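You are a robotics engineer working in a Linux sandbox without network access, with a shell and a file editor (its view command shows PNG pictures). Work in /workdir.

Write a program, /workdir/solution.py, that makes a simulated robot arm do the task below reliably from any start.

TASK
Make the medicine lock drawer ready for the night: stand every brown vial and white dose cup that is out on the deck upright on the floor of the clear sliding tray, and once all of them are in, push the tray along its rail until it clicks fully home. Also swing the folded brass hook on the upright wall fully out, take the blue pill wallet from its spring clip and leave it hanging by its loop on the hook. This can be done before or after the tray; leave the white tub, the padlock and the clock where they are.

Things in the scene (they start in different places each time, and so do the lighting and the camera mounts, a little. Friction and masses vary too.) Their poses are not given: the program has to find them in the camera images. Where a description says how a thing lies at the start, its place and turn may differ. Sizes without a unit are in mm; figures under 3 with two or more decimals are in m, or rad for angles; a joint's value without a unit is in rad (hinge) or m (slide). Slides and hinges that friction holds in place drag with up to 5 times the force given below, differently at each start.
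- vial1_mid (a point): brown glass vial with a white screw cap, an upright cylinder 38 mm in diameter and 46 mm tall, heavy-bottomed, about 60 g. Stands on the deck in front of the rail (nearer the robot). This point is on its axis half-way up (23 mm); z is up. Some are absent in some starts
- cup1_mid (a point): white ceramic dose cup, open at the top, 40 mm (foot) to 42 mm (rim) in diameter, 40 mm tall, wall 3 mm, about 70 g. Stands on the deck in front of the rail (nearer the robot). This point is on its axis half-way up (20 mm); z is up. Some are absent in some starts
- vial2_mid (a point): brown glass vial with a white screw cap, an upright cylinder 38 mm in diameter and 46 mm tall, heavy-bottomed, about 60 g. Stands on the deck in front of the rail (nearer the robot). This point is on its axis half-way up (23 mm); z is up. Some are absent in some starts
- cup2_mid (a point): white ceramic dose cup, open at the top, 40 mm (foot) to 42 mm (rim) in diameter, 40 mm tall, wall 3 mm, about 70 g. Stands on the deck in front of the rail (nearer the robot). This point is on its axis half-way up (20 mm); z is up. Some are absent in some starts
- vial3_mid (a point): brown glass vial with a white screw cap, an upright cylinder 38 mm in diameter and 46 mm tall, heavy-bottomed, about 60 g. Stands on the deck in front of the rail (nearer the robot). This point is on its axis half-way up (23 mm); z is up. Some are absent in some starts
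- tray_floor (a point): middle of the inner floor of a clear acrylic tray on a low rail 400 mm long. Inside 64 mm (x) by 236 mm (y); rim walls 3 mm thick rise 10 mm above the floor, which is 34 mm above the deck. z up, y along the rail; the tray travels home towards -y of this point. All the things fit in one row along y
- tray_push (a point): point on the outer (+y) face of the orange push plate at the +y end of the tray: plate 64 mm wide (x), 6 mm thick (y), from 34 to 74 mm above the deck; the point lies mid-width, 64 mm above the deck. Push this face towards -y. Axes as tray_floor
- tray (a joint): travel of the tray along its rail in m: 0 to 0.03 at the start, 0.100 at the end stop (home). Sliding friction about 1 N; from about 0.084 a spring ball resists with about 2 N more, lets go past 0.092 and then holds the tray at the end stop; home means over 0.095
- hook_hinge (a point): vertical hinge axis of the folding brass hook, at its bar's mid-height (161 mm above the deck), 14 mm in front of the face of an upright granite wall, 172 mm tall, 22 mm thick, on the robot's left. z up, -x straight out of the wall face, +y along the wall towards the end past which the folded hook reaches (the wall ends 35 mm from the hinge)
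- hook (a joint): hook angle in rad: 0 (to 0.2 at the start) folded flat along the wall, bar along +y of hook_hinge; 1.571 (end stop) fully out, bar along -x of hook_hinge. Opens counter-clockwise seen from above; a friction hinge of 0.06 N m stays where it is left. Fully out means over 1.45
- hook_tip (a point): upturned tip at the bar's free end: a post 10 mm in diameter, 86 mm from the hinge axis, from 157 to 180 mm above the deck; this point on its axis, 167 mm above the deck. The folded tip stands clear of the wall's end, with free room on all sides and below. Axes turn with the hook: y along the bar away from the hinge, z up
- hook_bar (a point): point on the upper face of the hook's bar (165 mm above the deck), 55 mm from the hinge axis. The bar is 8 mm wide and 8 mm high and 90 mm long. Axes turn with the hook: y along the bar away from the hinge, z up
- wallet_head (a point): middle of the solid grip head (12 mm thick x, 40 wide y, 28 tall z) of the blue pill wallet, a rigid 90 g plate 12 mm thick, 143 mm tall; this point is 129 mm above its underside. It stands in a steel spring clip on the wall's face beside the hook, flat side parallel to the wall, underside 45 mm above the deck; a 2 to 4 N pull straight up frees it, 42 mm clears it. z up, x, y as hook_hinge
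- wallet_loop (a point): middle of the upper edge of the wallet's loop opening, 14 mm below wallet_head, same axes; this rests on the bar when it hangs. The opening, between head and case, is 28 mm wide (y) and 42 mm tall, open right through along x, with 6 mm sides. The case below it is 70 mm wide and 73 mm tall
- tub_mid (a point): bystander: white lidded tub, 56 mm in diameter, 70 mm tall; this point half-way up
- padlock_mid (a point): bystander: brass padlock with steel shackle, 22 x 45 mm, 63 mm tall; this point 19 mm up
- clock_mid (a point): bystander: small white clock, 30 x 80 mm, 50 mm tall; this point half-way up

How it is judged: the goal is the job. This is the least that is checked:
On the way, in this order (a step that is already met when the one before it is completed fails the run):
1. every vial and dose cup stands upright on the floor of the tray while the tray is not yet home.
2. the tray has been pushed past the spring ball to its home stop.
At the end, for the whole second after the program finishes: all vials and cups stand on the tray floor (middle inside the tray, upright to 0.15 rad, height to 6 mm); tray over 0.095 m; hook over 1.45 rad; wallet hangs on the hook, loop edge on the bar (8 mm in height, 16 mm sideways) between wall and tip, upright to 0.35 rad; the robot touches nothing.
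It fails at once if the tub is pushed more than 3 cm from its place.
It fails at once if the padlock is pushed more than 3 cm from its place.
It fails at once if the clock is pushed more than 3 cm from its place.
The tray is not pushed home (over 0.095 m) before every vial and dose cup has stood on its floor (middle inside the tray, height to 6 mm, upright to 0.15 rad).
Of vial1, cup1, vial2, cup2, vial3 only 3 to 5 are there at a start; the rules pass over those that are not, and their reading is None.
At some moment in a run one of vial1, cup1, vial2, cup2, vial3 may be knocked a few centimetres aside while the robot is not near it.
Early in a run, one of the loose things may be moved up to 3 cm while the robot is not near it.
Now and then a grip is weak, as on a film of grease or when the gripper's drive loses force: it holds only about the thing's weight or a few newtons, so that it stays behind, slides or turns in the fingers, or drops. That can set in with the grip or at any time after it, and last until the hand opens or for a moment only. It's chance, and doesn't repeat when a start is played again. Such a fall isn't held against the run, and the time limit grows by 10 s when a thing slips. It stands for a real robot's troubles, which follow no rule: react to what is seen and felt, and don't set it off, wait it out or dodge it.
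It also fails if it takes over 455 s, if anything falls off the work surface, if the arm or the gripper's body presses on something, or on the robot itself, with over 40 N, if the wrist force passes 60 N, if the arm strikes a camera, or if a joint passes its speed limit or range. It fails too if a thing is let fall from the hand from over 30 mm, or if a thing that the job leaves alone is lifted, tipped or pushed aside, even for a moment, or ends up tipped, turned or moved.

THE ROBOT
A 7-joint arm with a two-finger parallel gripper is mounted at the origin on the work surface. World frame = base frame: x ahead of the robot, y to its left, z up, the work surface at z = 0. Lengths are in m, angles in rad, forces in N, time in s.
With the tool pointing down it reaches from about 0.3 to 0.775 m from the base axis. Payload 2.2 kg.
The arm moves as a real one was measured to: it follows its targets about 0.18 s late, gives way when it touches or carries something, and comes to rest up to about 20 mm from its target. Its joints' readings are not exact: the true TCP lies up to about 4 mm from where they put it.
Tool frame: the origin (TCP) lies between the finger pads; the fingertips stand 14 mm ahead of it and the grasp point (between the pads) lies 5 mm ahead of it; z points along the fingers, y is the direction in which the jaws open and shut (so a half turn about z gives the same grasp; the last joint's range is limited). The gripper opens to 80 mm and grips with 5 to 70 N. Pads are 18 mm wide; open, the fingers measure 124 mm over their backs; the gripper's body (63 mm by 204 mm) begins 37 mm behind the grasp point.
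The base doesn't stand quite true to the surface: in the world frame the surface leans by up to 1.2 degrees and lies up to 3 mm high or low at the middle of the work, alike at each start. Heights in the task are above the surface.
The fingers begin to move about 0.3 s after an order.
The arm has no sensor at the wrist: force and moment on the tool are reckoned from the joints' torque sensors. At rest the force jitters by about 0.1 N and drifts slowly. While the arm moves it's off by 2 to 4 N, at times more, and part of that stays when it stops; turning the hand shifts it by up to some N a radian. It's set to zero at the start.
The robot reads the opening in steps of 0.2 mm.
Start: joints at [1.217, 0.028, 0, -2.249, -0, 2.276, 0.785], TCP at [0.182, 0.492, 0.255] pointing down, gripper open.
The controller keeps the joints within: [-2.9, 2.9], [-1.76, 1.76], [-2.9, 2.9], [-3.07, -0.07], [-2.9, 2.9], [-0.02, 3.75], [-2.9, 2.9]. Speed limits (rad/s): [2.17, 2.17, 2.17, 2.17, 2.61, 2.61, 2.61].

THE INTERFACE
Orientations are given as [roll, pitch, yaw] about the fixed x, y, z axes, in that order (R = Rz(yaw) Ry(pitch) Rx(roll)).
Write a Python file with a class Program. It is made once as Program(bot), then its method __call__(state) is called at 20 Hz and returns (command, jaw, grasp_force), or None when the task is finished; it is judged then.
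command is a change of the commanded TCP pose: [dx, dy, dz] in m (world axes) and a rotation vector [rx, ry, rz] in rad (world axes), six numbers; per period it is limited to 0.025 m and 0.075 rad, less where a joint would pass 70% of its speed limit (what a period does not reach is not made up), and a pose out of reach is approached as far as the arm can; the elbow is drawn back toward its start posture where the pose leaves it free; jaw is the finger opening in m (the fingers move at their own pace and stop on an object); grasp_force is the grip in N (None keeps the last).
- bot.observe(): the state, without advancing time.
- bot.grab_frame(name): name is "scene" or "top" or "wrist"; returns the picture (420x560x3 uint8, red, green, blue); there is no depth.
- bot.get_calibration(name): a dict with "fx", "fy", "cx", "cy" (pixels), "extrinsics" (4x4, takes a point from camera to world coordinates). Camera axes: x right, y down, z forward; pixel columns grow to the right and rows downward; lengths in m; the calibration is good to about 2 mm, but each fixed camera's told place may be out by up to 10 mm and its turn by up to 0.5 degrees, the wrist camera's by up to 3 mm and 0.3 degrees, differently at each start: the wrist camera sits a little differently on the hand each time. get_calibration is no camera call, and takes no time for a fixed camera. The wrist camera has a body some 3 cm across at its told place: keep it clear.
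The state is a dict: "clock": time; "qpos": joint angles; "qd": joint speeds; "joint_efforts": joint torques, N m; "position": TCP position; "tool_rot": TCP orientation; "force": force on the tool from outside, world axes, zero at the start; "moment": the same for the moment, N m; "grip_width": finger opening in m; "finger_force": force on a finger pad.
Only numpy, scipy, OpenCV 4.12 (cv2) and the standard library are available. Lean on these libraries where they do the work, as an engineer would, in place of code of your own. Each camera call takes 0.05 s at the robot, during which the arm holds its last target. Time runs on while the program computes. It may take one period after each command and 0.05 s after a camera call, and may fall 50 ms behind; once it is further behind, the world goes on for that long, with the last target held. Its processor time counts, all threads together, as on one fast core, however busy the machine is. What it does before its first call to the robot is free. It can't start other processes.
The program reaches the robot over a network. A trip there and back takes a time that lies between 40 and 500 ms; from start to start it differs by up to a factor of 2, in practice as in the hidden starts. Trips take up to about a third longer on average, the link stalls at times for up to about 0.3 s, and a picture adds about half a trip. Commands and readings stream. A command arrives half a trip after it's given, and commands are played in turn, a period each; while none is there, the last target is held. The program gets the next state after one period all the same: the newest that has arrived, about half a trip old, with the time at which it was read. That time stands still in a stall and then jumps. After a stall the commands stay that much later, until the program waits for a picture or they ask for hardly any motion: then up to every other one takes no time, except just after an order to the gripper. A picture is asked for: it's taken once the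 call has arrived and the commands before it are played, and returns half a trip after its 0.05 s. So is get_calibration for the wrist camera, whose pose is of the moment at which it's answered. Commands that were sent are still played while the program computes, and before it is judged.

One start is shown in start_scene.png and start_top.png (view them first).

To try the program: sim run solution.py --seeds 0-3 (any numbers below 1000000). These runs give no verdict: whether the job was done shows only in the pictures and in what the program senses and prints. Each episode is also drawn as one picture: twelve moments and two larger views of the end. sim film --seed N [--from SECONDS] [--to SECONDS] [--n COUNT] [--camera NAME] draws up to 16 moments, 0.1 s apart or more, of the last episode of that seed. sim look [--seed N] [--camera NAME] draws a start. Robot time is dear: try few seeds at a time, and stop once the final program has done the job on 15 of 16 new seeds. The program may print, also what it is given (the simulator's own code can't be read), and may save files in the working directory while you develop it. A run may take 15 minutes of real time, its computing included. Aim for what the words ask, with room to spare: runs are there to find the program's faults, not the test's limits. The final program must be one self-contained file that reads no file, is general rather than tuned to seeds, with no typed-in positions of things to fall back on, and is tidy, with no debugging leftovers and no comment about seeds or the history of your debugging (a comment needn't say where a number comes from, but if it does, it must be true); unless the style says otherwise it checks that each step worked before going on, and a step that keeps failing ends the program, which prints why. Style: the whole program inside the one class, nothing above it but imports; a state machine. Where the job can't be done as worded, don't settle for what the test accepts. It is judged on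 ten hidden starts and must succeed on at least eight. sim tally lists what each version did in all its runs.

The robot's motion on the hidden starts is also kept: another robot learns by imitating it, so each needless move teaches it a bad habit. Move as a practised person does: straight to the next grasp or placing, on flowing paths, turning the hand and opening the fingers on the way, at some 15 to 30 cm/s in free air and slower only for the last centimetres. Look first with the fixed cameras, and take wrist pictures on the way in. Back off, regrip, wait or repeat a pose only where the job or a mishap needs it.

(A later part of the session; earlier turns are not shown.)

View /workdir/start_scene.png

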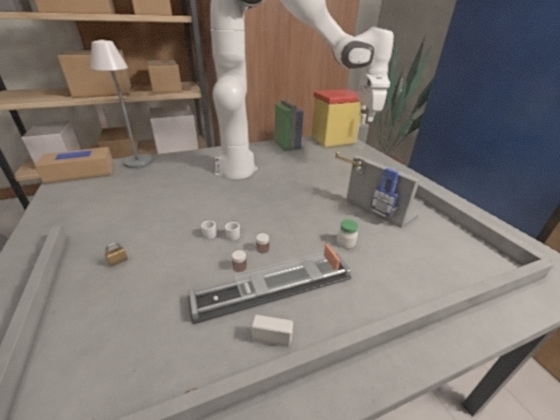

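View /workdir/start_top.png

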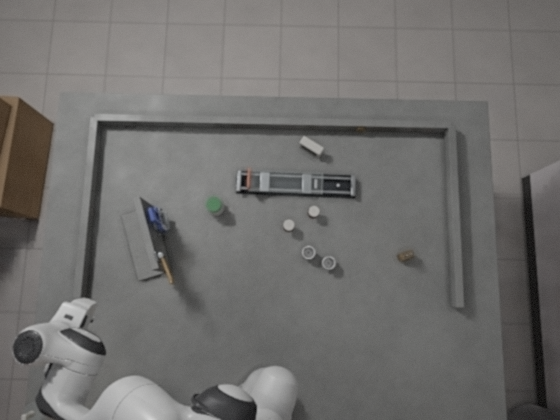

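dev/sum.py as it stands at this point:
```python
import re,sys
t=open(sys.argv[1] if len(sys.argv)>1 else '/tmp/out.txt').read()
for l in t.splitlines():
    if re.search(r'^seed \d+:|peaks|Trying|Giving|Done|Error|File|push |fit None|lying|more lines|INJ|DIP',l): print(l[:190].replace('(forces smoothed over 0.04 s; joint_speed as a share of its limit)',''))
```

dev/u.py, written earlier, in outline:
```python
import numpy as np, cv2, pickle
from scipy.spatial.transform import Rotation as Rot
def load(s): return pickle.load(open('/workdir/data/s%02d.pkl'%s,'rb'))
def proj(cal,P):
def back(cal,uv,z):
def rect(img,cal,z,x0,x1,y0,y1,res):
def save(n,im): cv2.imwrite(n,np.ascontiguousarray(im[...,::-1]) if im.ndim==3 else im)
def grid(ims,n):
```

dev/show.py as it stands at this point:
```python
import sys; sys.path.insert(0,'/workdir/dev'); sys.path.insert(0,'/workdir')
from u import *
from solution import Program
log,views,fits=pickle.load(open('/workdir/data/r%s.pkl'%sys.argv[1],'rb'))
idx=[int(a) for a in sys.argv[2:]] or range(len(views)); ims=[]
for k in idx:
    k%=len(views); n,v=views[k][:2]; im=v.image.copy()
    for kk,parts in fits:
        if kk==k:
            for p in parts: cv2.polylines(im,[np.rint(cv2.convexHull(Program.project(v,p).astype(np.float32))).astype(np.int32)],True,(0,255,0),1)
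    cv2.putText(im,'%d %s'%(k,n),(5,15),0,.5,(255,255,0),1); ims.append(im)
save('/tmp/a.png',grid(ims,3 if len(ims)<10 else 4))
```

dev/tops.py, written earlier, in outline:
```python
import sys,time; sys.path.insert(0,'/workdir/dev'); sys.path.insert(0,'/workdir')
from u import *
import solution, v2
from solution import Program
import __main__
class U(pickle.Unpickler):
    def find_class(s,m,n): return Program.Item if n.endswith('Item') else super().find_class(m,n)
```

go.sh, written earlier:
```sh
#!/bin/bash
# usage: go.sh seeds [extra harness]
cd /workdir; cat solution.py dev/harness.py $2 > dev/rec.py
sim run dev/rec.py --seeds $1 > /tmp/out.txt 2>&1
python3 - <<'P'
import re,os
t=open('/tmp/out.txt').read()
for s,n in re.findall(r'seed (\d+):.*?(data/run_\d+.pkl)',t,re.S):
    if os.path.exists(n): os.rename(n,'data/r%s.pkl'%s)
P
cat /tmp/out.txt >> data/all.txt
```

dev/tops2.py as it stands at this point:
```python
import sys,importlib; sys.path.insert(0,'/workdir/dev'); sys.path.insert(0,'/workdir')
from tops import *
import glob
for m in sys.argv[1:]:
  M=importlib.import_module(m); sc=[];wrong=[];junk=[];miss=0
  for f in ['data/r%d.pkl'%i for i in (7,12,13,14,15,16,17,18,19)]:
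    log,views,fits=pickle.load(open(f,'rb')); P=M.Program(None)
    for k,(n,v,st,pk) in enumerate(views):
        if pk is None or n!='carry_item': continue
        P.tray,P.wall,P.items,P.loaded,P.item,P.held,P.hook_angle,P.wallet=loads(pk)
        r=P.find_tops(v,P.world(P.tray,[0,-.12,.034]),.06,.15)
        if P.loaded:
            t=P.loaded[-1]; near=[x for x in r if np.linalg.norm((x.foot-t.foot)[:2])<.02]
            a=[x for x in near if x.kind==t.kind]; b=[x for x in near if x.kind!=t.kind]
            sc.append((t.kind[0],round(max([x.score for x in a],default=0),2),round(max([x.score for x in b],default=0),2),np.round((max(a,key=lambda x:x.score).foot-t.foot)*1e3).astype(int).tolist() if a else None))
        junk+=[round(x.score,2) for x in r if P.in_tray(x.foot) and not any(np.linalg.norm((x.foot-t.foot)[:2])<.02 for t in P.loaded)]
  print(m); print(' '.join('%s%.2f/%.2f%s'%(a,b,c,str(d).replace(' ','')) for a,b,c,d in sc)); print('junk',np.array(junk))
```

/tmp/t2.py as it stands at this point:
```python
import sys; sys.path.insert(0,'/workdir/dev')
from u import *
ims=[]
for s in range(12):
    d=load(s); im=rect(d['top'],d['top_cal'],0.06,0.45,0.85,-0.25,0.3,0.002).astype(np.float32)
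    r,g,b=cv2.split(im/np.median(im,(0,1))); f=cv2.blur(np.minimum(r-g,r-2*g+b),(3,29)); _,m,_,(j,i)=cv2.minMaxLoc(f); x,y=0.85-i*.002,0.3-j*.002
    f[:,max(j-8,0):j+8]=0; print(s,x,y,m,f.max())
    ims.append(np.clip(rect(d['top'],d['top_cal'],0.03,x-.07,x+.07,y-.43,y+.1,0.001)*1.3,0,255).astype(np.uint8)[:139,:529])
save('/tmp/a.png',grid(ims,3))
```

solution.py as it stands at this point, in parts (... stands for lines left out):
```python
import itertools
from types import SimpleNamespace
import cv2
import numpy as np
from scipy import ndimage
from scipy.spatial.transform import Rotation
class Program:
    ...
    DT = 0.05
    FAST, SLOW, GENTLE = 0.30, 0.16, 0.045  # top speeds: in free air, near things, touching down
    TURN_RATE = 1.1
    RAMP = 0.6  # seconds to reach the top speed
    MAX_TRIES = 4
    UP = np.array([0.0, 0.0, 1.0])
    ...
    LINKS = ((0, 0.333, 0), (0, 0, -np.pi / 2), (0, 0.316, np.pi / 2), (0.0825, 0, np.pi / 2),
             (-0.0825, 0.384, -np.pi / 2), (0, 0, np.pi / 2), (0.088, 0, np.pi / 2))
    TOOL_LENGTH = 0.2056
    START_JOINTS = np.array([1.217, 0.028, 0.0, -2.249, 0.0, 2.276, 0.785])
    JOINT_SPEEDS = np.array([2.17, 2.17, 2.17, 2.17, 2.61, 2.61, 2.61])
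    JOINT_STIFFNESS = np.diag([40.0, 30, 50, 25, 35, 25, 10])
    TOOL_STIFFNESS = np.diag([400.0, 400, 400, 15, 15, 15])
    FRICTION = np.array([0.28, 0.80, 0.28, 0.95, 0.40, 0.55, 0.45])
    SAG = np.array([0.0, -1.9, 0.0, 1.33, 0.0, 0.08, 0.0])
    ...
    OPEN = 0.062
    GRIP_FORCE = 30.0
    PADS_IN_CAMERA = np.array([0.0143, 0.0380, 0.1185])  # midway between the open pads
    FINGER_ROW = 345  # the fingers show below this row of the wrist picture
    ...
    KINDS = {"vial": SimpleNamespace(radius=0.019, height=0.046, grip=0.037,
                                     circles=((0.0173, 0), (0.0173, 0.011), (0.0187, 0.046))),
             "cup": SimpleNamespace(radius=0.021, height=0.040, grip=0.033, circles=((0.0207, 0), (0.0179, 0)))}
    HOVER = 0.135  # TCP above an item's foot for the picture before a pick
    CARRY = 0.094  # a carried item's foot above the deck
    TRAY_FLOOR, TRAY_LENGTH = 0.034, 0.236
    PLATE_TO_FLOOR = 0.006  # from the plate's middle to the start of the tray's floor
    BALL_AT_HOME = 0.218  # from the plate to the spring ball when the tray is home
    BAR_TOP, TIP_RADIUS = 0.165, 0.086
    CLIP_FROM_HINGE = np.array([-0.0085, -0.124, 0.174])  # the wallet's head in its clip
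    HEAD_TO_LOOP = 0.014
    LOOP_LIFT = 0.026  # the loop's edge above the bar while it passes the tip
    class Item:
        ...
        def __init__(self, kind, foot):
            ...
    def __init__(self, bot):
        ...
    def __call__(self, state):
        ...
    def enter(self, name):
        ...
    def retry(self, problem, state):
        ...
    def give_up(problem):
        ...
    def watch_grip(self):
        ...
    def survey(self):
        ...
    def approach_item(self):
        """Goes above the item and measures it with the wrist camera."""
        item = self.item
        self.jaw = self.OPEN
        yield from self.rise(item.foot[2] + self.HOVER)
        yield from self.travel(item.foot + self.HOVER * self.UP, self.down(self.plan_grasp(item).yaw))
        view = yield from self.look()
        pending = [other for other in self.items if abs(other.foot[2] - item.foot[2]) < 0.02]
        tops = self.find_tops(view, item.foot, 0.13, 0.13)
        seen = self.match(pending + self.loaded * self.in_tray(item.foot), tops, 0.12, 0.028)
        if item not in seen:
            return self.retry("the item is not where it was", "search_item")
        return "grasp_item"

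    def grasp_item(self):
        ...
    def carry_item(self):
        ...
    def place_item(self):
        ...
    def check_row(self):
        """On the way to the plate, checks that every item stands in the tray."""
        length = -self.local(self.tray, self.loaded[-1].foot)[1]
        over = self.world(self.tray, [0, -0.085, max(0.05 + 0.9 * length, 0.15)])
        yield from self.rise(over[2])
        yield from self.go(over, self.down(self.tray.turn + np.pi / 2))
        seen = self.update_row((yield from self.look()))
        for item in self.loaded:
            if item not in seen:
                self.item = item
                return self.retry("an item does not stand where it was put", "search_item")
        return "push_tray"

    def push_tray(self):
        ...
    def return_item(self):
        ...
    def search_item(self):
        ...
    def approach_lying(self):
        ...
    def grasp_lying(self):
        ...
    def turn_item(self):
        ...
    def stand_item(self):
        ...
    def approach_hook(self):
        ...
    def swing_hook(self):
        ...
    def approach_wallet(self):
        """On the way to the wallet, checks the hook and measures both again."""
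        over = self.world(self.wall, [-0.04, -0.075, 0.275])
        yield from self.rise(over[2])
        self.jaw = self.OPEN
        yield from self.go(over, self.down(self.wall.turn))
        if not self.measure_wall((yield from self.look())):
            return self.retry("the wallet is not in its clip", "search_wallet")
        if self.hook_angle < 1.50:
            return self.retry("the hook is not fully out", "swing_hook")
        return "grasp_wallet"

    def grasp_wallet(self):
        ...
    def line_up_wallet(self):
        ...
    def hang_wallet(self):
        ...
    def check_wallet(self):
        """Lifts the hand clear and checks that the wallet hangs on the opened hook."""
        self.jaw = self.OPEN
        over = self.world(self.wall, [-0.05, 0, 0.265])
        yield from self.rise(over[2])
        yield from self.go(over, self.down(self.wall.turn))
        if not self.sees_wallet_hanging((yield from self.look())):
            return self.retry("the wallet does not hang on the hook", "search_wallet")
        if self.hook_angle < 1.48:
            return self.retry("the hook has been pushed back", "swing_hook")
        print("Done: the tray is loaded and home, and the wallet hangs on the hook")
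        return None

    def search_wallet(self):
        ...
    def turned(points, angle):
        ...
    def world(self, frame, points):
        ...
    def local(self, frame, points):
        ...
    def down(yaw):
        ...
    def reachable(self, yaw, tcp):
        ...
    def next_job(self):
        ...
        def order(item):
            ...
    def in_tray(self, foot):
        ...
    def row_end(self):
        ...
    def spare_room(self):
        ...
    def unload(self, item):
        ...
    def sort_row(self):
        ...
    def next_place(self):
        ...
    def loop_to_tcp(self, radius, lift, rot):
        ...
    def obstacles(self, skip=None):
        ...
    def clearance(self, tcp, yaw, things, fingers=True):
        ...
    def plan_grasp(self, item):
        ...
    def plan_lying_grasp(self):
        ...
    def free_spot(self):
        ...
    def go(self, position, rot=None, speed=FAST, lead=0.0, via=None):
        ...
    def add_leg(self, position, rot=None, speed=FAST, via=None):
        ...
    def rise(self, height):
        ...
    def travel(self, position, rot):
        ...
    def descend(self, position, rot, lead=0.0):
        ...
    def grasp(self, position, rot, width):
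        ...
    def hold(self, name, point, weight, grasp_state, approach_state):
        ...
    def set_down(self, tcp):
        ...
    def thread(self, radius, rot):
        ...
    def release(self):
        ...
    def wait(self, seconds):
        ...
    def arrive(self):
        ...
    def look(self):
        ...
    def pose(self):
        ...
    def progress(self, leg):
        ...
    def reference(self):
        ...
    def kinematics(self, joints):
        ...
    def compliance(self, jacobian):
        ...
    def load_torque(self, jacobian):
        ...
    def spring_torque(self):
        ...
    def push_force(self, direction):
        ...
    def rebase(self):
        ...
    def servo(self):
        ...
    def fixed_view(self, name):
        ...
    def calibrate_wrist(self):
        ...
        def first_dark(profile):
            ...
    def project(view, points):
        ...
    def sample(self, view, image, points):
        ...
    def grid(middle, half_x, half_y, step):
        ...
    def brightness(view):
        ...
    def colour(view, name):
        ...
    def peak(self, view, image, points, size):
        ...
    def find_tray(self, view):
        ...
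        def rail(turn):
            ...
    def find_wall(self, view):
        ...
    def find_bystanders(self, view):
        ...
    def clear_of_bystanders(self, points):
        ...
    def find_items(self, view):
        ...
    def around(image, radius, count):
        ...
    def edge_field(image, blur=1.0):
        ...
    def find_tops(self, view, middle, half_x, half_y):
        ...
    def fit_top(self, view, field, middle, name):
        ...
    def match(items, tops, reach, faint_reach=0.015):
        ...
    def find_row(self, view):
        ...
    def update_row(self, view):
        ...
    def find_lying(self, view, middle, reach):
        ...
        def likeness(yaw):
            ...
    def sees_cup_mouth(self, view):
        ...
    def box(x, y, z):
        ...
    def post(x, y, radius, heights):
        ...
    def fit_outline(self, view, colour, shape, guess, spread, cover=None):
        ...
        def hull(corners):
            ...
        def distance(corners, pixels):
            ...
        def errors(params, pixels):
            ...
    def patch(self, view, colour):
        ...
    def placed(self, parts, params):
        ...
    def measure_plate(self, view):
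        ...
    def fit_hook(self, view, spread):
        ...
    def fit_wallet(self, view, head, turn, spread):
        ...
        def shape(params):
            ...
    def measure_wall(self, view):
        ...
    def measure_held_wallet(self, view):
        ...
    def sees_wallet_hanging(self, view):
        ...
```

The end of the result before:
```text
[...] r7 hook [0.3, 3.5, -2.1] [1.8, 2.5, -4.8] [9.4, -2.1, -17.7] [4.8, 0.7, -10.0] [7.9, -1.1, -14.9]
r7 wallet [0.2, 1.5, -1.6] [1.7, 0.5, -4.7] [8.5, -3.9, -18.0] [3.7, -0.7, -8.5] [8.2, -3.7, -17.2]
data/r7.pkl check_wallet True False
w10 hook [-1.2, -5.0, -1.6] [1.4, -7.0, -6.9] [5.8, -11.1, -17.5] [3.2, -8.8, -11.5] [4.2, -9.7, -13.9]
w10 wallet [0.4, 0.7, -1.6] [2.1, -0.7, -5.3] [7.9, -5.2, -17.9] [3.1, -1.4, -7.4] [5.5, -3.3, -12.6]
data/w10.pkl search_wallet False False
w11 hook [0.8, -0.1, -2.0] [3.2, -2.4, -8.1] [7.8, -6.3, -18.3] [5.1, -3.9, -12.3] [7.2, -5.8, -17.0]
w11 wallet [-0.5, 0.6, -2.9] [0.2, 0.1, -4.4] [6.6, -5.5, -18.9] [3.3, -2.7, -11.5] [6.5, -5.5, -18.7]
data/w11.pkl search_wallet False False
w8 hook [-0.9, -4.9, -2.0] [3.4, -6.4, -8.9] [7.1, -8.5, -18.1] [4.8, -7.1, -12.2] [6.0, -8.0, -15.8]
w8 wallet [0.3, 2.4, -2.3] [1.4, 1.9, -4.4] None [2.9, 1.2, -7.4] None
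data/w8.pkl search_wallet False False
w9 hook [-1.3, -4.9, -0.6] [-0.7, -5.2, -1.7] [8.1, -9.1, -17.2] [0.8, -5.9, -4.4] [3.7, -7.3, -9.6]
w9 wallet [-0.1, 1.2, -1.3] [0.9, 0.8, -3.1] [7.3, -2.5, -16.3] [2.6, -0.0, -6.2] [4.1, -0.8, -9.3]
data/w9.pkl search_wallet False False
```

```bash
cd /workdir && cat > dev/mix.py <<'P'

Rec=Program
class Program(Rec):
    opening=0; done=(); wd=False
    def __call__(s,st):
        r=super().__call__(st)
        if r is None: return r
        if s.held and s.state=='carry_item' and s.item not in s.done and len(s.done)<2:
            p=s.reference()[0]; k=int(abs(s.wall.turn)*1e4)%3
            where=[[0.09,0.02],[0.06,0.12],[0.015,0.07]][k]
            if len(s.loaded)==len(s.done)+1 and abs(s.local(s.tray,p)[0])<where[len(s.done)] and p[2]>.11: s.done+=(s.item,); s.opening=3; print('INJ drop',s.item.kind,where[len(s.done)-1])
        if s.held and s.state=='grasp_wallet' and not s.wd and s.reference()[0][2]>s.held.taken_at[2]+.012:
            s.wd=True; s.opening=3; print('INJ wallet')
        if s.opening: s.opening-=1; return r[0],0.052,r[2]
        return r
P
dev/go.sh 20-23 dev/mix.py; python3 dev/sum.py
```

```text
seed 20: ran (122.07 s, 1.81 s of it while the program computed)
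  peaks : {'wrist_N': 19.62, 'joint_speed': 0.53}
    INJ drop cup 0.015
         DIP item carry_item 2.5s after grip f 0.0 w 11.3
    Trying again: the item fell
    INJ drop vial 0.07
         DIP item carry_item 2.5s after grip f 0.0 w 38.1
    Trying again: the item fell
         lying namespace(middle=array([ 0.6674, -0.13  ,  0.0493]), yaw=np.float64(2.9988770206742963)) 0.39447197
    39.0 approach_lying err [0. 0. 0.] w 62.0 F [-2.5  0.4  0.8]
         lying namespace(middle=array([ 0.6816, -0.127 ,  0.0493]), yaw=np.float64(-0.14602242410182953)) 0.32148927
    43.9 grasp_lying err [0. 0. 0.] w 62.0 F [  2.9 -11.5   1.3]
    Trying again: the lying item had to be turned round
    53.2 approach_lying err [-0.7  1.7  2.5] w 45.9 F [-4.7 -3.1  2.7]
         lying namespace(middle=array([ 0.4897, -0.1247,  0.0153]), yaw=np.float64(0.7654954791069031)) 0.32383767
    56.6 grasp_lying err [0. 0. 0.] w 62.0 F [3.8 0.5 0.8]
         DIP item grasp_lying 0.1s after grip f 16.8 w 37.7
    Trying again: the grip on the item is weak
    59.1 grasp_lying err [  0.  -0. -10.] w 37.9 F [0.9 0.  0.4]
         push 14.6 [-2.1854 15.4292 -0.5432] to_go 0.09999999999999995 [-0.0015 -0.0842  0.0645]
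    INJ wallet
         DIP wallet grasp_wallet 0.9s after grip f 0.6 w 40.6
    Trying again: the wallet fell
         fit None d None 0.00
         fit None d None 22.36
    Trying again: the wallet is not in its clip
         fit None d None 0.00
         fit None d None 22.35
    Trying again: the wallet is not in its clip
         fit None d None 0.00
         fit None d None 23.36
    Trying again: the wallet is not in its clip
         fit None d None 0.00
         fit None d None 20.34
    Trying again: the wallet is not in its clip
         fit None d None 0.00
    Done: the tray is loaded and home, and the wallet hangs on the hook
seed 21: ran (87.13 s, 1.7 s of it while the program computed)
  peaks : {'wrist_N': 15.62, 'joint_speed': 0.64}
         DIP item carry_item 1.1s after grip f 17.2 w 40.2
    INJ drop cup 0.09
         DIP item carry_item 1.4s after grip f 0.0 w 42.0
    Trying again: the item fell
         lying None 0
         lying namespace(middle=array([ 0.447 , -0.0862,  0.0189]), yaw=np.float64(0.26454225182533264)) 0.27874628
    26.6 approach_lying err [0. 0. 0.] w 62.0 F [1.4 0.6 1.1]
         lying namespace(middle=array([ 0.4435, -0.0725,  0.0189]), yaw=np.float64(0.2614511549472809)) 0.22335665
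    29.8 grasp_lying err [0. 0. 0.] w 62.0 F [ 2.2 -1.5  0.1]
    INJ drop vial 0.02
         DIP item carry_item 2.6s after grip f 0.0 w 2.7
    Trying again: the item fell
         push 12.3 [-0.0978 11.4187 -1.1572] to_go 0.08999999999999994 [-0.0009 -0.0806  0.0664]
    INJ wallet
         DIP wallet grasp_wallet 1.0s after grip f 0.0 w 41.1
    Trying again: the wallet fell
         fit None d None 0.00
         fit None d None 0.27
    Giving up: the wallet is neither on the hook nor in its clip
seed 22: ran (49.91 s, 2.83 s of it while the program computed)
  peaks : {'wrist_N': 16.23, 'joint_speed': 0.52}
         DIP item carry_item 0.1s after grip f 7.6 w 37.7
    Trying again: the grip on the item is weak
    INJ drop cup 0.09
         DIP item carry_item 1.8s after grip f 8.3 w 41.5
    Trying again: the item fell
         lying None 0
    Trying again: the item is not where it was
         lying None 0
    Trying again: the item is not where it was
         lying None 0
    Trying again: the item is not where it was
         lying None 0
    Trying again: the item is not where it was
         lying None 0
    Giving up: the item is not where it was
seed 23: ran (138.82 s, 1.82 s of it while the program computed)
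  peaks : {'wrist_N': 17.47, 'joint_speed': 0.7}
    INJ drop vial 0.06
         DIP item carry_item 1.7s after grip f 0.0 w 38.1
    Trying again: the item fell
         lying namespace(middle=array([ 0.6818, -0.1392,  0.0477]), yaw=np.float64(0.08182813227176666)) 0.34659904
    20.9 approach_lying err [0. 0. 0.] w 62.0 F [-2.8  2.7  2.8]
         lying namespace(middle=array([ 0.6826, -0.1373,  0.0477]), yaw=np.float64(0.08492013812065125)) 0.32793063
    22.9 grasp_lying err [0. 0. 0.] w 62.0 F [-3.8  4.4 -1.4]
         DIP item turn_item 1.0s after grip f 18.2 w 45.9
    Trying again: the lying item had to be turned round
    29.8 approach_lying err [-0.2  0.5  2.2] w 45.9 F [-5.7  5.9  1.7]
         lying namespace(middle=array([0.3879, 0.2194, 0.0137]), yaw=np.float64(0.8038003603604178)) 0.34023088
    33.1 grasp_lying err [0. 0. 0.] w 62.0 F [-2.7 -1.3  0.3]
         DIP item carry_item 0.1s after grip f 16.8 w 37.7
    Trying again: the grip on the item is weak
    INJ drop vial 0.12
         DIP item carry_item 1.4s after grip f 0.0 w 38.1
    Trying again: the item fell
         lying namespace(middle=array([ 0.62  , -0.0836,  0.0137]), yaw=np.float64(1.3955838988211493)) 0.36452875
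    61.7 approach_lying err [0. 0. 0.] w 62.0 F [-0.3  2.3 -0.4]
         lying namespace(middle=array([ 0.6247, -0.0792,  0.0137]), yaw=np.float64(1.4147032658245902)) 0.36710438
    64.7 grasp_lying err [0. 0. 0.] w 62.0 F [-8.5  5.1  1. ]
    Trying again: the lying item had to be turned round
    71.3 approach_lying err [-0.2  0.9  4.6] w 45.9 F [-7.5  3.3  3.7]
         lying namespace(middle=array([0.3922, 0.2151, 0.0137]), yaw=np.float64(0.8008667389538626)) 0.3399481
    74.6 grasp_lying err [0. 0. 0.] w 62.0 F [-0.1 -0.8 -0.8]
    Trying again: the item is not where it was
         push 13.8 [ 0.0765 16.169  -1.1553] to_go 0.08599999999999994 [-0.0008 -0.0719  0.0657]
    INJ wallet
         DIP wallet grasp_wallet 0.9s after grip f 0.0 w 43.4
    Trying again: the wallet fell
         fit None d None 0.00
         fit None d None 10.25
    Giving up: the wallet is neither on the hook nor in its clip
```

```bash
cd /workdir && grep -A45 "INJ wallet" /tmp/out.txt | cut -c1-200 | head -30; awk '/^seed 22/,/^seed 23/' /tmp/out.txt | cut -c1-200 | tail -40; python3 - <<'P'
import sys; sys.path.insert(0,'dev')
from u import *
ims=[]
for s,pick in ((20,None),(21,None),(23,None),(22,None)):
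    log,views,fits=pickle.load(open('data/r%d.pkl'%s,'rb'))
    ks=[k for k,v in enumerate(views) if v[0]==('search_wallet' if s!=22 else 'search_item')][:1]
    ks+=[ks[0]+1,len(views)-1] if s in(20,22) else [len(views)-2,len(views)-1]
    for k in ks:
        im=views[k][1].image.copy(); cv2.putText(im,'%d %d %s'%(s,k,views[k][0]),(5,15),0,.5,(255,255,0),1); ims.append(im)
save('/tmp/a.png',grid(ims,3))
P
```

View /tmp/a.png

```text
    INJ wallet
         DIP wallet grasp_wallet 0.9s after grip f 0.6 w 40.6
    93.5 line_up_wallet err [-14.8 112.6 -23.8] w 48.8 F [-0.8 -0.1  1.5]
    Trying again: the wallet fell
    93.8 search_wallet err [ 12.1 112.   13.7] w 28.8 F [-3.2  2.2  1.6]
         look err [-2.8  4.8  0.3]
         fit [ 0.4129  0.3669 -0.0045  3.2788] d [ 0.0016  0.0016  0.0002 -0.0032] 1.00
         fit None d None 0.00
         fit [ 0.4129  0.3669 -0.0045  3.2786] d [ 0.0016  0.0016  0.0003 -0.0001] 1.00
         fit [ 0.5464  0.3725  0.1702  1.6722 -0.      0.0001] d [ 0.0096 -0.0053  0.0007 -0.0547 -0.      0.0001] 10.41
    95.8 approach_wallet err [0. 0. 0.] w 62.0 F [-1.2  0.2 -0.1]
         look err [ 1.   0.8 -2.7]
         fit [ 0.412   0.3659 -0.0046  3.2841] d [-0.0009 -0.001  -0.0001  0.0055] 3.94
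         fit None d None 22.36
    Trying again: the wallet is not in its clip
    97.2 search_wallet err [0. 0. 0.] w 62.0 F [-2.6 -1.1 -0.5]
         look err [ 0.  -0.1  1.1]
         fit [ 0.4119  0.3673 -0.0044  3.2871] d [-0.0001  0.0014  0.0001  0.0031] 0.99
         fit None d None 0.00
         fit [ 0.4119  0.3673 -0.0044  3.2872] d [-0.0001  0.0014  0.0002  0.    ] 0.99
         fit [0.5438 0.3732 0.17   1.6719 0.0004 0.    ] d [ 0.0077  0.0007  0.0004 -0.0091  0.0004  0.    ] 6.45
    98.9 approach_wallet err [0. 0. 0.] w 62.0 F [-0.7 -0.5  2. ]
         look err [ 1.1  1.2 -2.8]
         fit [ 0.4121  0.3658 -0.0046  3.2846] d [ 0.0003 -0.0015 -0.0002 -0.0026] 5.94
         fit None d None 22.35
    Trying again: the wallet is not in its clip
    100.5 search_wallet err [0. 0. 0.] w 62.0 F [-4.2 -0.3  1. ]
         look err [-0.4  0.5  1.1]
         fit [ 0.4119  0.3675 -0.0044  3.2846] d [-0.0002  0.0017  0.0001  0.0001] 0.98
         fit None d None 0.00
         lying None 0
         tops [('vial', [690.3, 116.7, 25.5])]
    31.2 approach_item err [0. 0. 0.] w 62.0 F [ 1.2 -0.6  2.2]
         look err [ 3.2  0.1 -4.1]
         tops [('vial', [692.0, 122.3, 34.4])]
    Trying again: the item is not where it was
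    33.5 search_item err [0. 0. 0.] w 62.0 F [-0.5 -2.4 -0.2]
         look err [-0.3  1.4 -0. ]
         tops [('vial', [690.8, 117.7, 27.8])]
         tops [('vial', [693.8, 112.4, 7.9])]
         lying None 0
         tops [('vial', [690.8, 117.7, 27.8])]
    35.6 approach_item err [0. 0. 0.] w 62.0 F [ 1.  -1.2  1. ]
         look err [ 2.4  0.5 -3.6]
         tops [('vial', [692.3, 122.3, 34.5])]
    Trying again: the item is not where it was
    37.9 search_item err [0. 0. 0.] w 62.0 F [-1.4 -0.9  0.2]
         look err [-0.7  1.2  0.4]
         tops [('vial', [689.6, 117.4, 25.6])]
         tops [('cup', [694.6, 110.1, 5.0])]
         lying None 0
         tops [('vial', [689.6, 117.4, 25.6])]
    39.9 approach_item err [0. 0. 0.] w 62.0 F [-0.1  0.5  0.9]
         look err [ 3.1  0.3 -4.1]
         tops [('vial', [693.1, 122.2, 34.4])]
    Trying again: the item is not where it was
    42.0 search_item err [0. 0. 0.] w 62.0 F [ 0.  -1.  -0.5]
         look err [-1.   1.1  0.5]
         tops [('vial', [690.0, 117.5, 26.9])]
         tops [('vial', [692.9, 112.5, 7.9])]
         lying None 0
         tops [('vial', [690.0, 117.5, 26.9])]
    44.1 approach_item err [0. 0. 0.] w 62.0 F [0.6 0.8 1.9]
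         look err [-0.1  0.6 -0.6]
         tops [('vial', [690.0, 121.6, 31.5])]
    Giving up: the item is not where it was
    46.7 None err [0. 0. 0.] w 62.0 F [-1.4  0.5 -0. ]
seed 23: ran (138.82 s, 1.82 s of it while the program computed)
seed 22 drawn, picture: /workdir/pics/film_49_22.png
seed 23 drawn, picture: /workdir/pics/film_49_23.png
```

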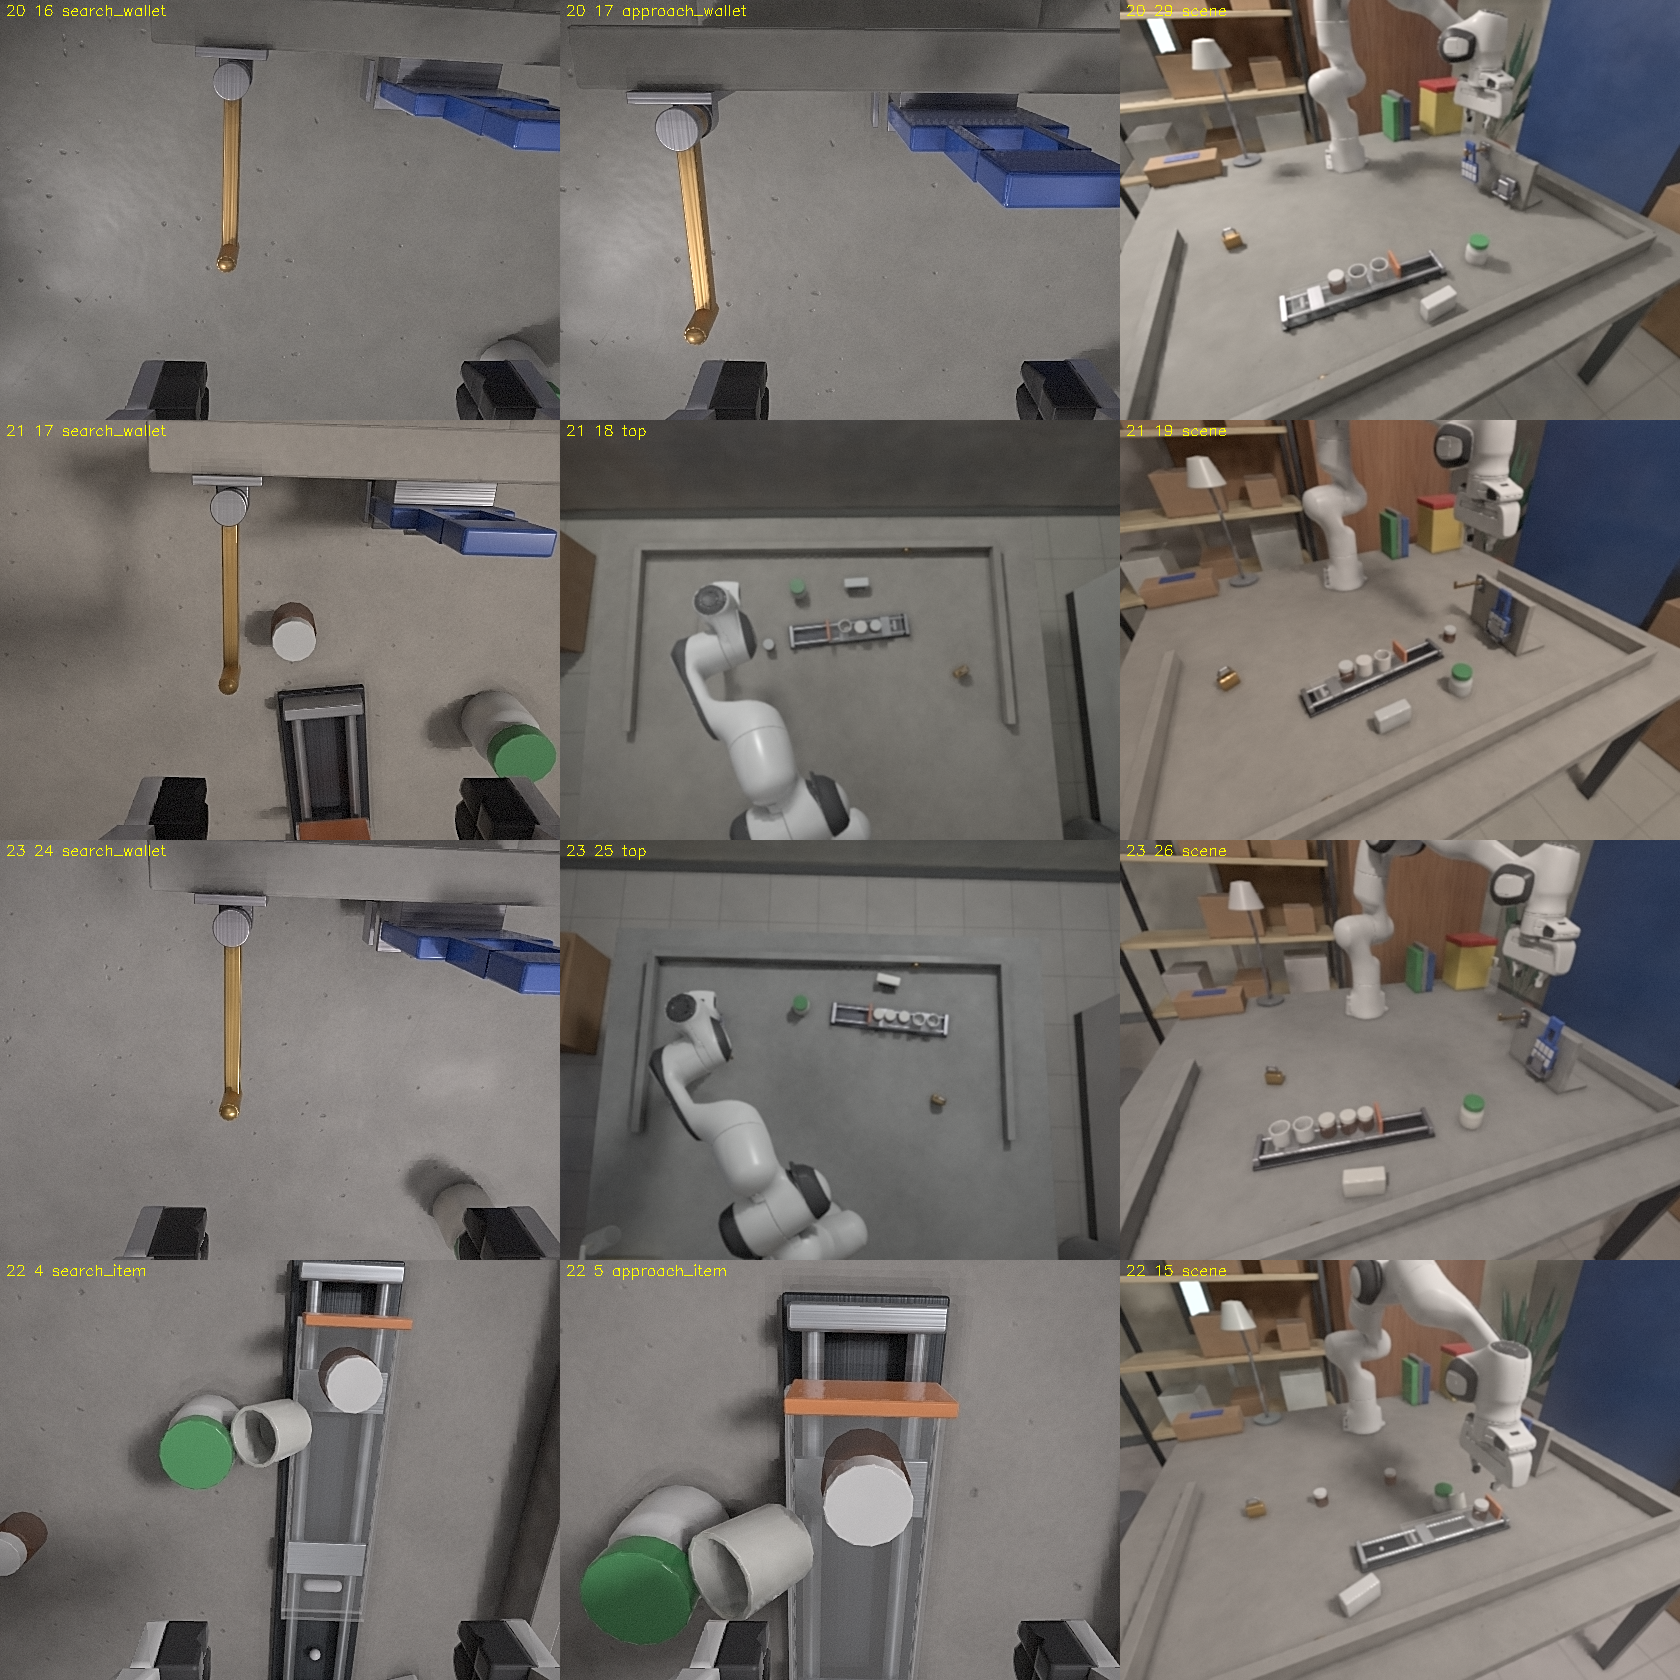

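```bash
cd /workdir && awk '/^seed 21/,/^seed 22/' /tmp/out.txt | cut -c1-200 | head -64; python3 dev/show.py 21 0 1 3 4 5 8 9 10 11
```

View /tmp/a.png

```text
seed 21: ran (87.13 s, 1.7 s of it while the program computed)
  peaks (forces smoothed over 0.04 s; joint_speed as a share of its limit): {'wrist_N': 15.62, 'joint_speed': 0.64}
  printed:
    data/run_221324997459.pkl
    0.0 approach_item err [-0.1 -0.3 -2.4] w 80.6 F [0. 0. 0.]
         look err [ 1.3  1.3 -3.1]
         tops [('cup', [504.9, -333.1, -4.5])]
    6.3 grasp_item err [0. 0. 0.] w 62.0 F [-0.9  0.6  0.4]
    8.4 carry_item err [0. 0. 0.] w 40.9 F [0.1 2.8 2.7]
         DIP item carry_item 1.1s after grip f 17.2 w 40.2
         look err [-0.2  5.4  0.5]
         fit [ 0.5666  0.0644 -0.0011  0.0666] d [-0.0134 -0.0136 -0.0011 -0.0284] 0.94
    11.7 place_item err [ 0. -0. -0.] w 40.2 F [-0.3  1.4  0.9]
    13.4 approach_item err [-0.4 -1.8 -0.5] w 40.0 F [-1.2  1.4  0.4]
         look err [ 0.3 -0.3  0.7]
         tops [('cup', [480.1, -86.6, -0.8])]
    16.3 grasp_item err [0. 0. 0.] w 62.0 F [3.9 0.8 1.8]
    20.2 carry_item err [0. 0. 0.] w 40.2 F [0.2 0.5 0.5]
    INJ drop cup 0.09
         DIP item carry_item 1.4s after grip f 0.0 w 42.0
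    Trying again: the item fell
    22.1 search_item err [-18.4  -5.8   4.9] w 27.2 F [ 1.8  0.8 -0. ]
         look err [0.7 3.4 7.4]
         tops [('cup', [569.8, 18.5, 32.2])]
         tops [('vial', [571.2, 15.9, 1.9])]
         lying None 0
         tops [('cup', [569.8, 18.5, 32.2])]
         look err [-4.8  1.9  3. ]
         tops [('cup', [570.7, 10.6, 28.5])]
         tops [('cup', [577.8, 8.2, 9.3]), ('vial', [428.2, -219.7, -10.8])]
         lying namespace(middle=array([ 0.447 , -0.0862,  0.0189]), yaw=np.float64(0.26454225182533264)) 0.27874628
    26.6 approach_lying err [0. 0. 0.] w 62.0 F [1.4 0.6 1.1]
         look err [ 0.1  2.2 -0.2]
         lying namespace(middle=array([ 0.4435, -0.0725,  0.0189]), yaw=np.float64(0.2614511549472809)) 0.22335665
    29.8 grasp_lying err [0. 0. 0.] w 62.0 F [ 2.2 -1.5  0.1]
         look err [ 0.7 -1.1  6.7]
         tops [('vial', [8.4, -3.2, 6.8])]
    33.9 stand_item err [0. 0. 0.] w 41.3 F [ 2.4  1.1 -0.2]
    40.2 approach_item err [   4.7   25.5 -126.4] w 62.0 F [1.  2.8 1.6]
         look err [-0.7  0.5  3.8]
         tops []
    42.7 grasp_item err [0. 0. 0.] w 62.0 F [1.2 0.5 2.2]
    44.8 carry_item err [0. 0. 0.] w 39.7 F [0.3 1.1 1.5]
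         look err [ 0.5 -0.1 -1. ]
         tops [('cup', [578.3, 11.6, 32.9])]
    47.5 place_item err [-0.  0. -0.] w 39.7 F [-1.6  0.5 -1.6]
    49.2 approach_item err [-0.4  0.2  2.6] w 39.7 F [1.8 1.  2. ]
         look err [-1.2 -1.1  0.8]
         tops [('vial', [429.3, -200.7, -5.6])]
    51.9 grasp_item err [0. 0. 0.] w 62.0 F [1.8 0.7 0.7]
    53.9 carry_item err [0. 0. 0.] w 37.5 F [ 0.4  1.2 -0.4]
    INJ drop vial 0.02
         DIP item carry_item 2.6s after grip f 0.0 w 2.7
    Trying again: the item fell
    56.5 search_item err [-0.  0. -0.] w 2.7 F [-0.7  2.  -1. ]
         look err [0.  1.8 4.9]
         tops [('vial', [575.4, -41.1, 43.3]), ('vial', [588.3, -84.6, 27.6]), ('vial', [578.8, 6.3, 36.6])]
         tops [('vial', [589.9, -89.3, 9.3]), ('cup', [578.7, 5.0, 6.3])]
    58.5 approach_item err [0. 0. 0.] w 62.0 F [ 2.8  1.5 -0.5]
         look err [-3.   1.8 -6.9]
         tops [('vial', [588.3, -79.7, 30.6])]
    60.4 grasp_item err [0. 0. 0.] w 62.0 F [0.5 1.5 1.5]
    62.3 carry_item err [0. 0. 0.] w 37.5 F [0.1 1.2 0.4]
         look err [-0.9 -1.1  3.2]
```

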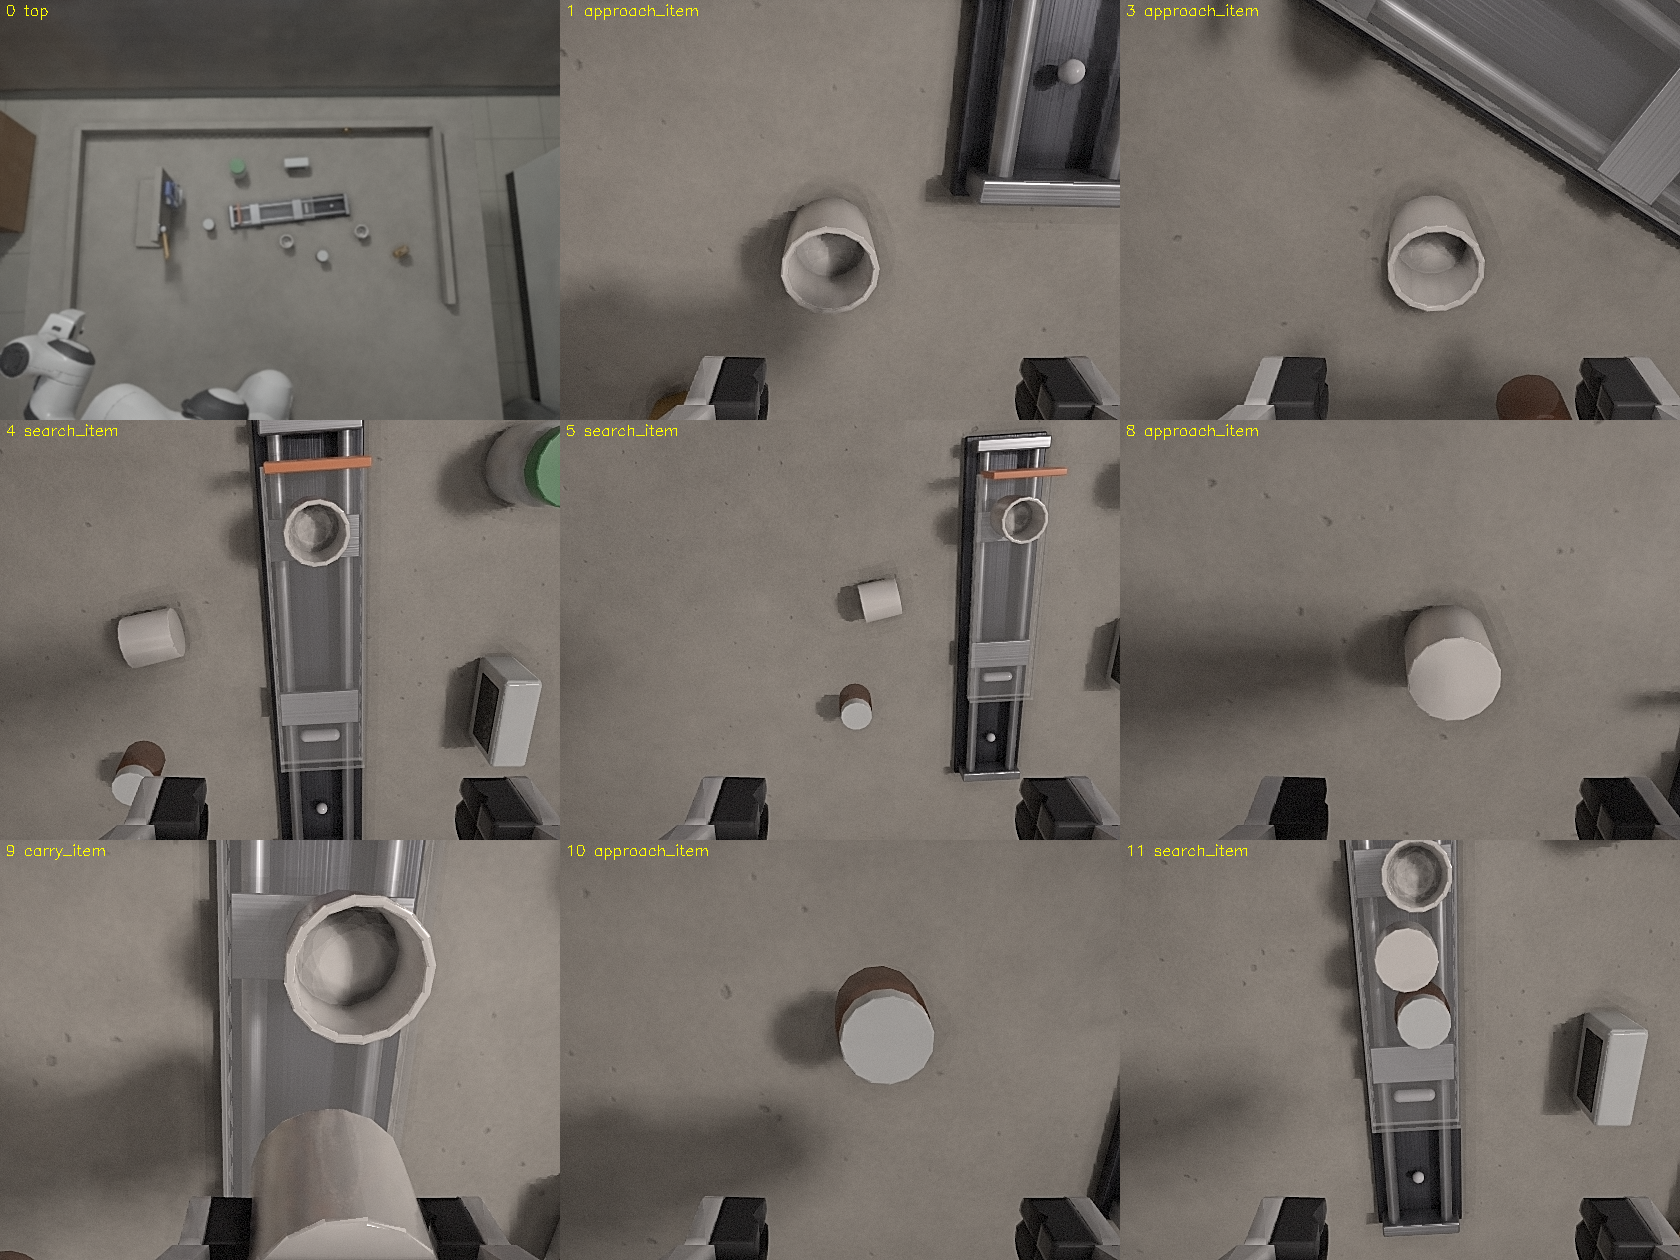

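```bash
cd /workdir && cat dev/probe0.py; cat > dev/probe2.py <<'P'
import pickle,time
class Program:
    def __init__(s,bot): s.bot=bot
    def __call__(s,st):
        n='data/top_%d.pkl'%(time.time()*1e6%1e12); print(n)
        pickle.dump((s.bot.grab_frame('top'),s.bot.get_calibration('top')),open(n,'wb'))
P
time sim run dev/probe2.py --seeds 100-135 > /tmp/p.txt 2>&1; python3 - <<'P'
import re,os
t=open('/tmp/p.txt').read()
for s,n in re.findall(r'seed (\d+):.*?(data/top_\d+.pkl)',t,re.S):
    if os.path.exists(n): os.rename(n,'data/t%s.pkl'%s)
P
ls data/t1*.pkl | wc -l; head -5 /tmp/p.txt
```

```bash
cd /workdir && cat > dev/hollow.py <<'P'
import sys; sys.path.insert(0,'/workdir/dev'); sys.path.insert(0,'/workdir')
from tops import *
R={'cup':[],'vial':[]}
def feat(P,v,foot,h):
    g=P.grid(foot+[0,0,h],.016,.016,.001); m=np.linalg.norm(g-foot-[0,0,h],axis=2)<.014
    b=P.sample(v,cv2.GaussianBlur(P.brightness(v),(0,0),1.2),g); 
    A=np.c_[g[m][:,:2]-foot[:2],np.ones(m.sum())]; y=b[m]; ok=np.isfinite(y)
    return np.std(y[ok]-A[ok]@np.linalg.lstsq(A[ok],y[ok],rcond=None)[0])
for f in ['data/r%d.pkl'%i for i in (7,12,13,14,15,16,17,18,19,20,21,23)]:
    log,views,fits=pickle.load(open(f,'rb')); P=Program(None)
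    for k,(n,v,st,pk) in enumerate(views):
        if pk is None: continue
        P.tray,P.wall,P.items,P.loaded,P.item,P.held,P.hook_angle,P.wallet=loads(pk)
        if n=='approach_item': its=P.match(P.items,P.find_tops(v,P.item.foot,.13,.13),.12,.028)
        elif n in('carry_item','check_row'): its=P.update_row(v)
        else: continue
        for i in its: R[i.kind].append((round(float(feat(P,v,i.foot,P.KINDS[i.kind].height)),3),f[5:-4],k))
print(len(R['cup']),sorted(R['cup'])[:20]); print(len(R['vial']),sorted(R['vial'])[::-1][:20])
P
python3 dev/hollow.py
```

```text
import numpy as np, pickle, time, os
class Program:
    def __init__(s,bot):
        s.bot=bot
    def __call__(s,st):
        d={'st':st}; ts=[]
        for c in ('top','scene','wrist'):
            d[c]=s.bot.grab_frame(c); ts.append(s.bot.observe()['clock']); d[c+'_cal']=s.bot.get_calibration(c)
        ts.append(s.bot.observe()['clock'])
        n='data/start_%d.pkl'%(time.time()*1000)
        print(n,np.round(ts,2),st['position'])
        pickle.dump(d,open(n,'wb'))
        return None
36
seed 100: ran (2.03 s)
  peaks (forces smoothed over 0.04 s; joint_speed as a share of its limit): {'wrist_N': 0.02, 'joint_speed': 0.0}
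  printed:
    data/top_221613639253.pkl
seed 101: ran (2.17 s)

real	0m54.610s
user	0m0.071s
sys	0m0.023s
```

```text
60 [(0.004, 'r21', 13), (0.019, 'r21', 8), (0.02, 'r21', 14), (0.037, 'r13', 11), (0.1, 'r13', 7), (0.1, 'r14', 12), (0.106, 'r13', 11), (0.107, 'r13', 3), (0.108, 'r19', 5), (0.109, 'r19', 7), (0.11, 'r17', 10), (0.118, 'r12', 9), (0.118, 'r18', 13), (0.119, 'r14', 8), (0.123, 'r17', 5), (0.129, 'r14', 3), (0.131, 'r15', 3), (0.132, 'r14', 11), (0.134, 'r14', 9), (0.134, 'r7', 9)]
85 [(0.139, 'r18', 1), (0.059, 'r7', 3), (0.043, 'r23', 16), (0.039, 'r12', 4), (0.036, 'r23', 8), (0.029, 'r21', 12), (0.026, 'r23', 9), (0.025, 'r23', 14), (0.024, 'r23', 1), (0.022, 'r23', 3), (0.018, 'r7', 7), (0.016, 'r14', 1), (0.016, 'r12', 9), (0.014, 'r21', 14), (0.012, 'r17', 1), (0.012, 'r16', 4), (0.011, 'r18', 10), (0.01, 'r23', 21), (0.01, 'r18', 11), (0.01, 'r18', 5)]
```

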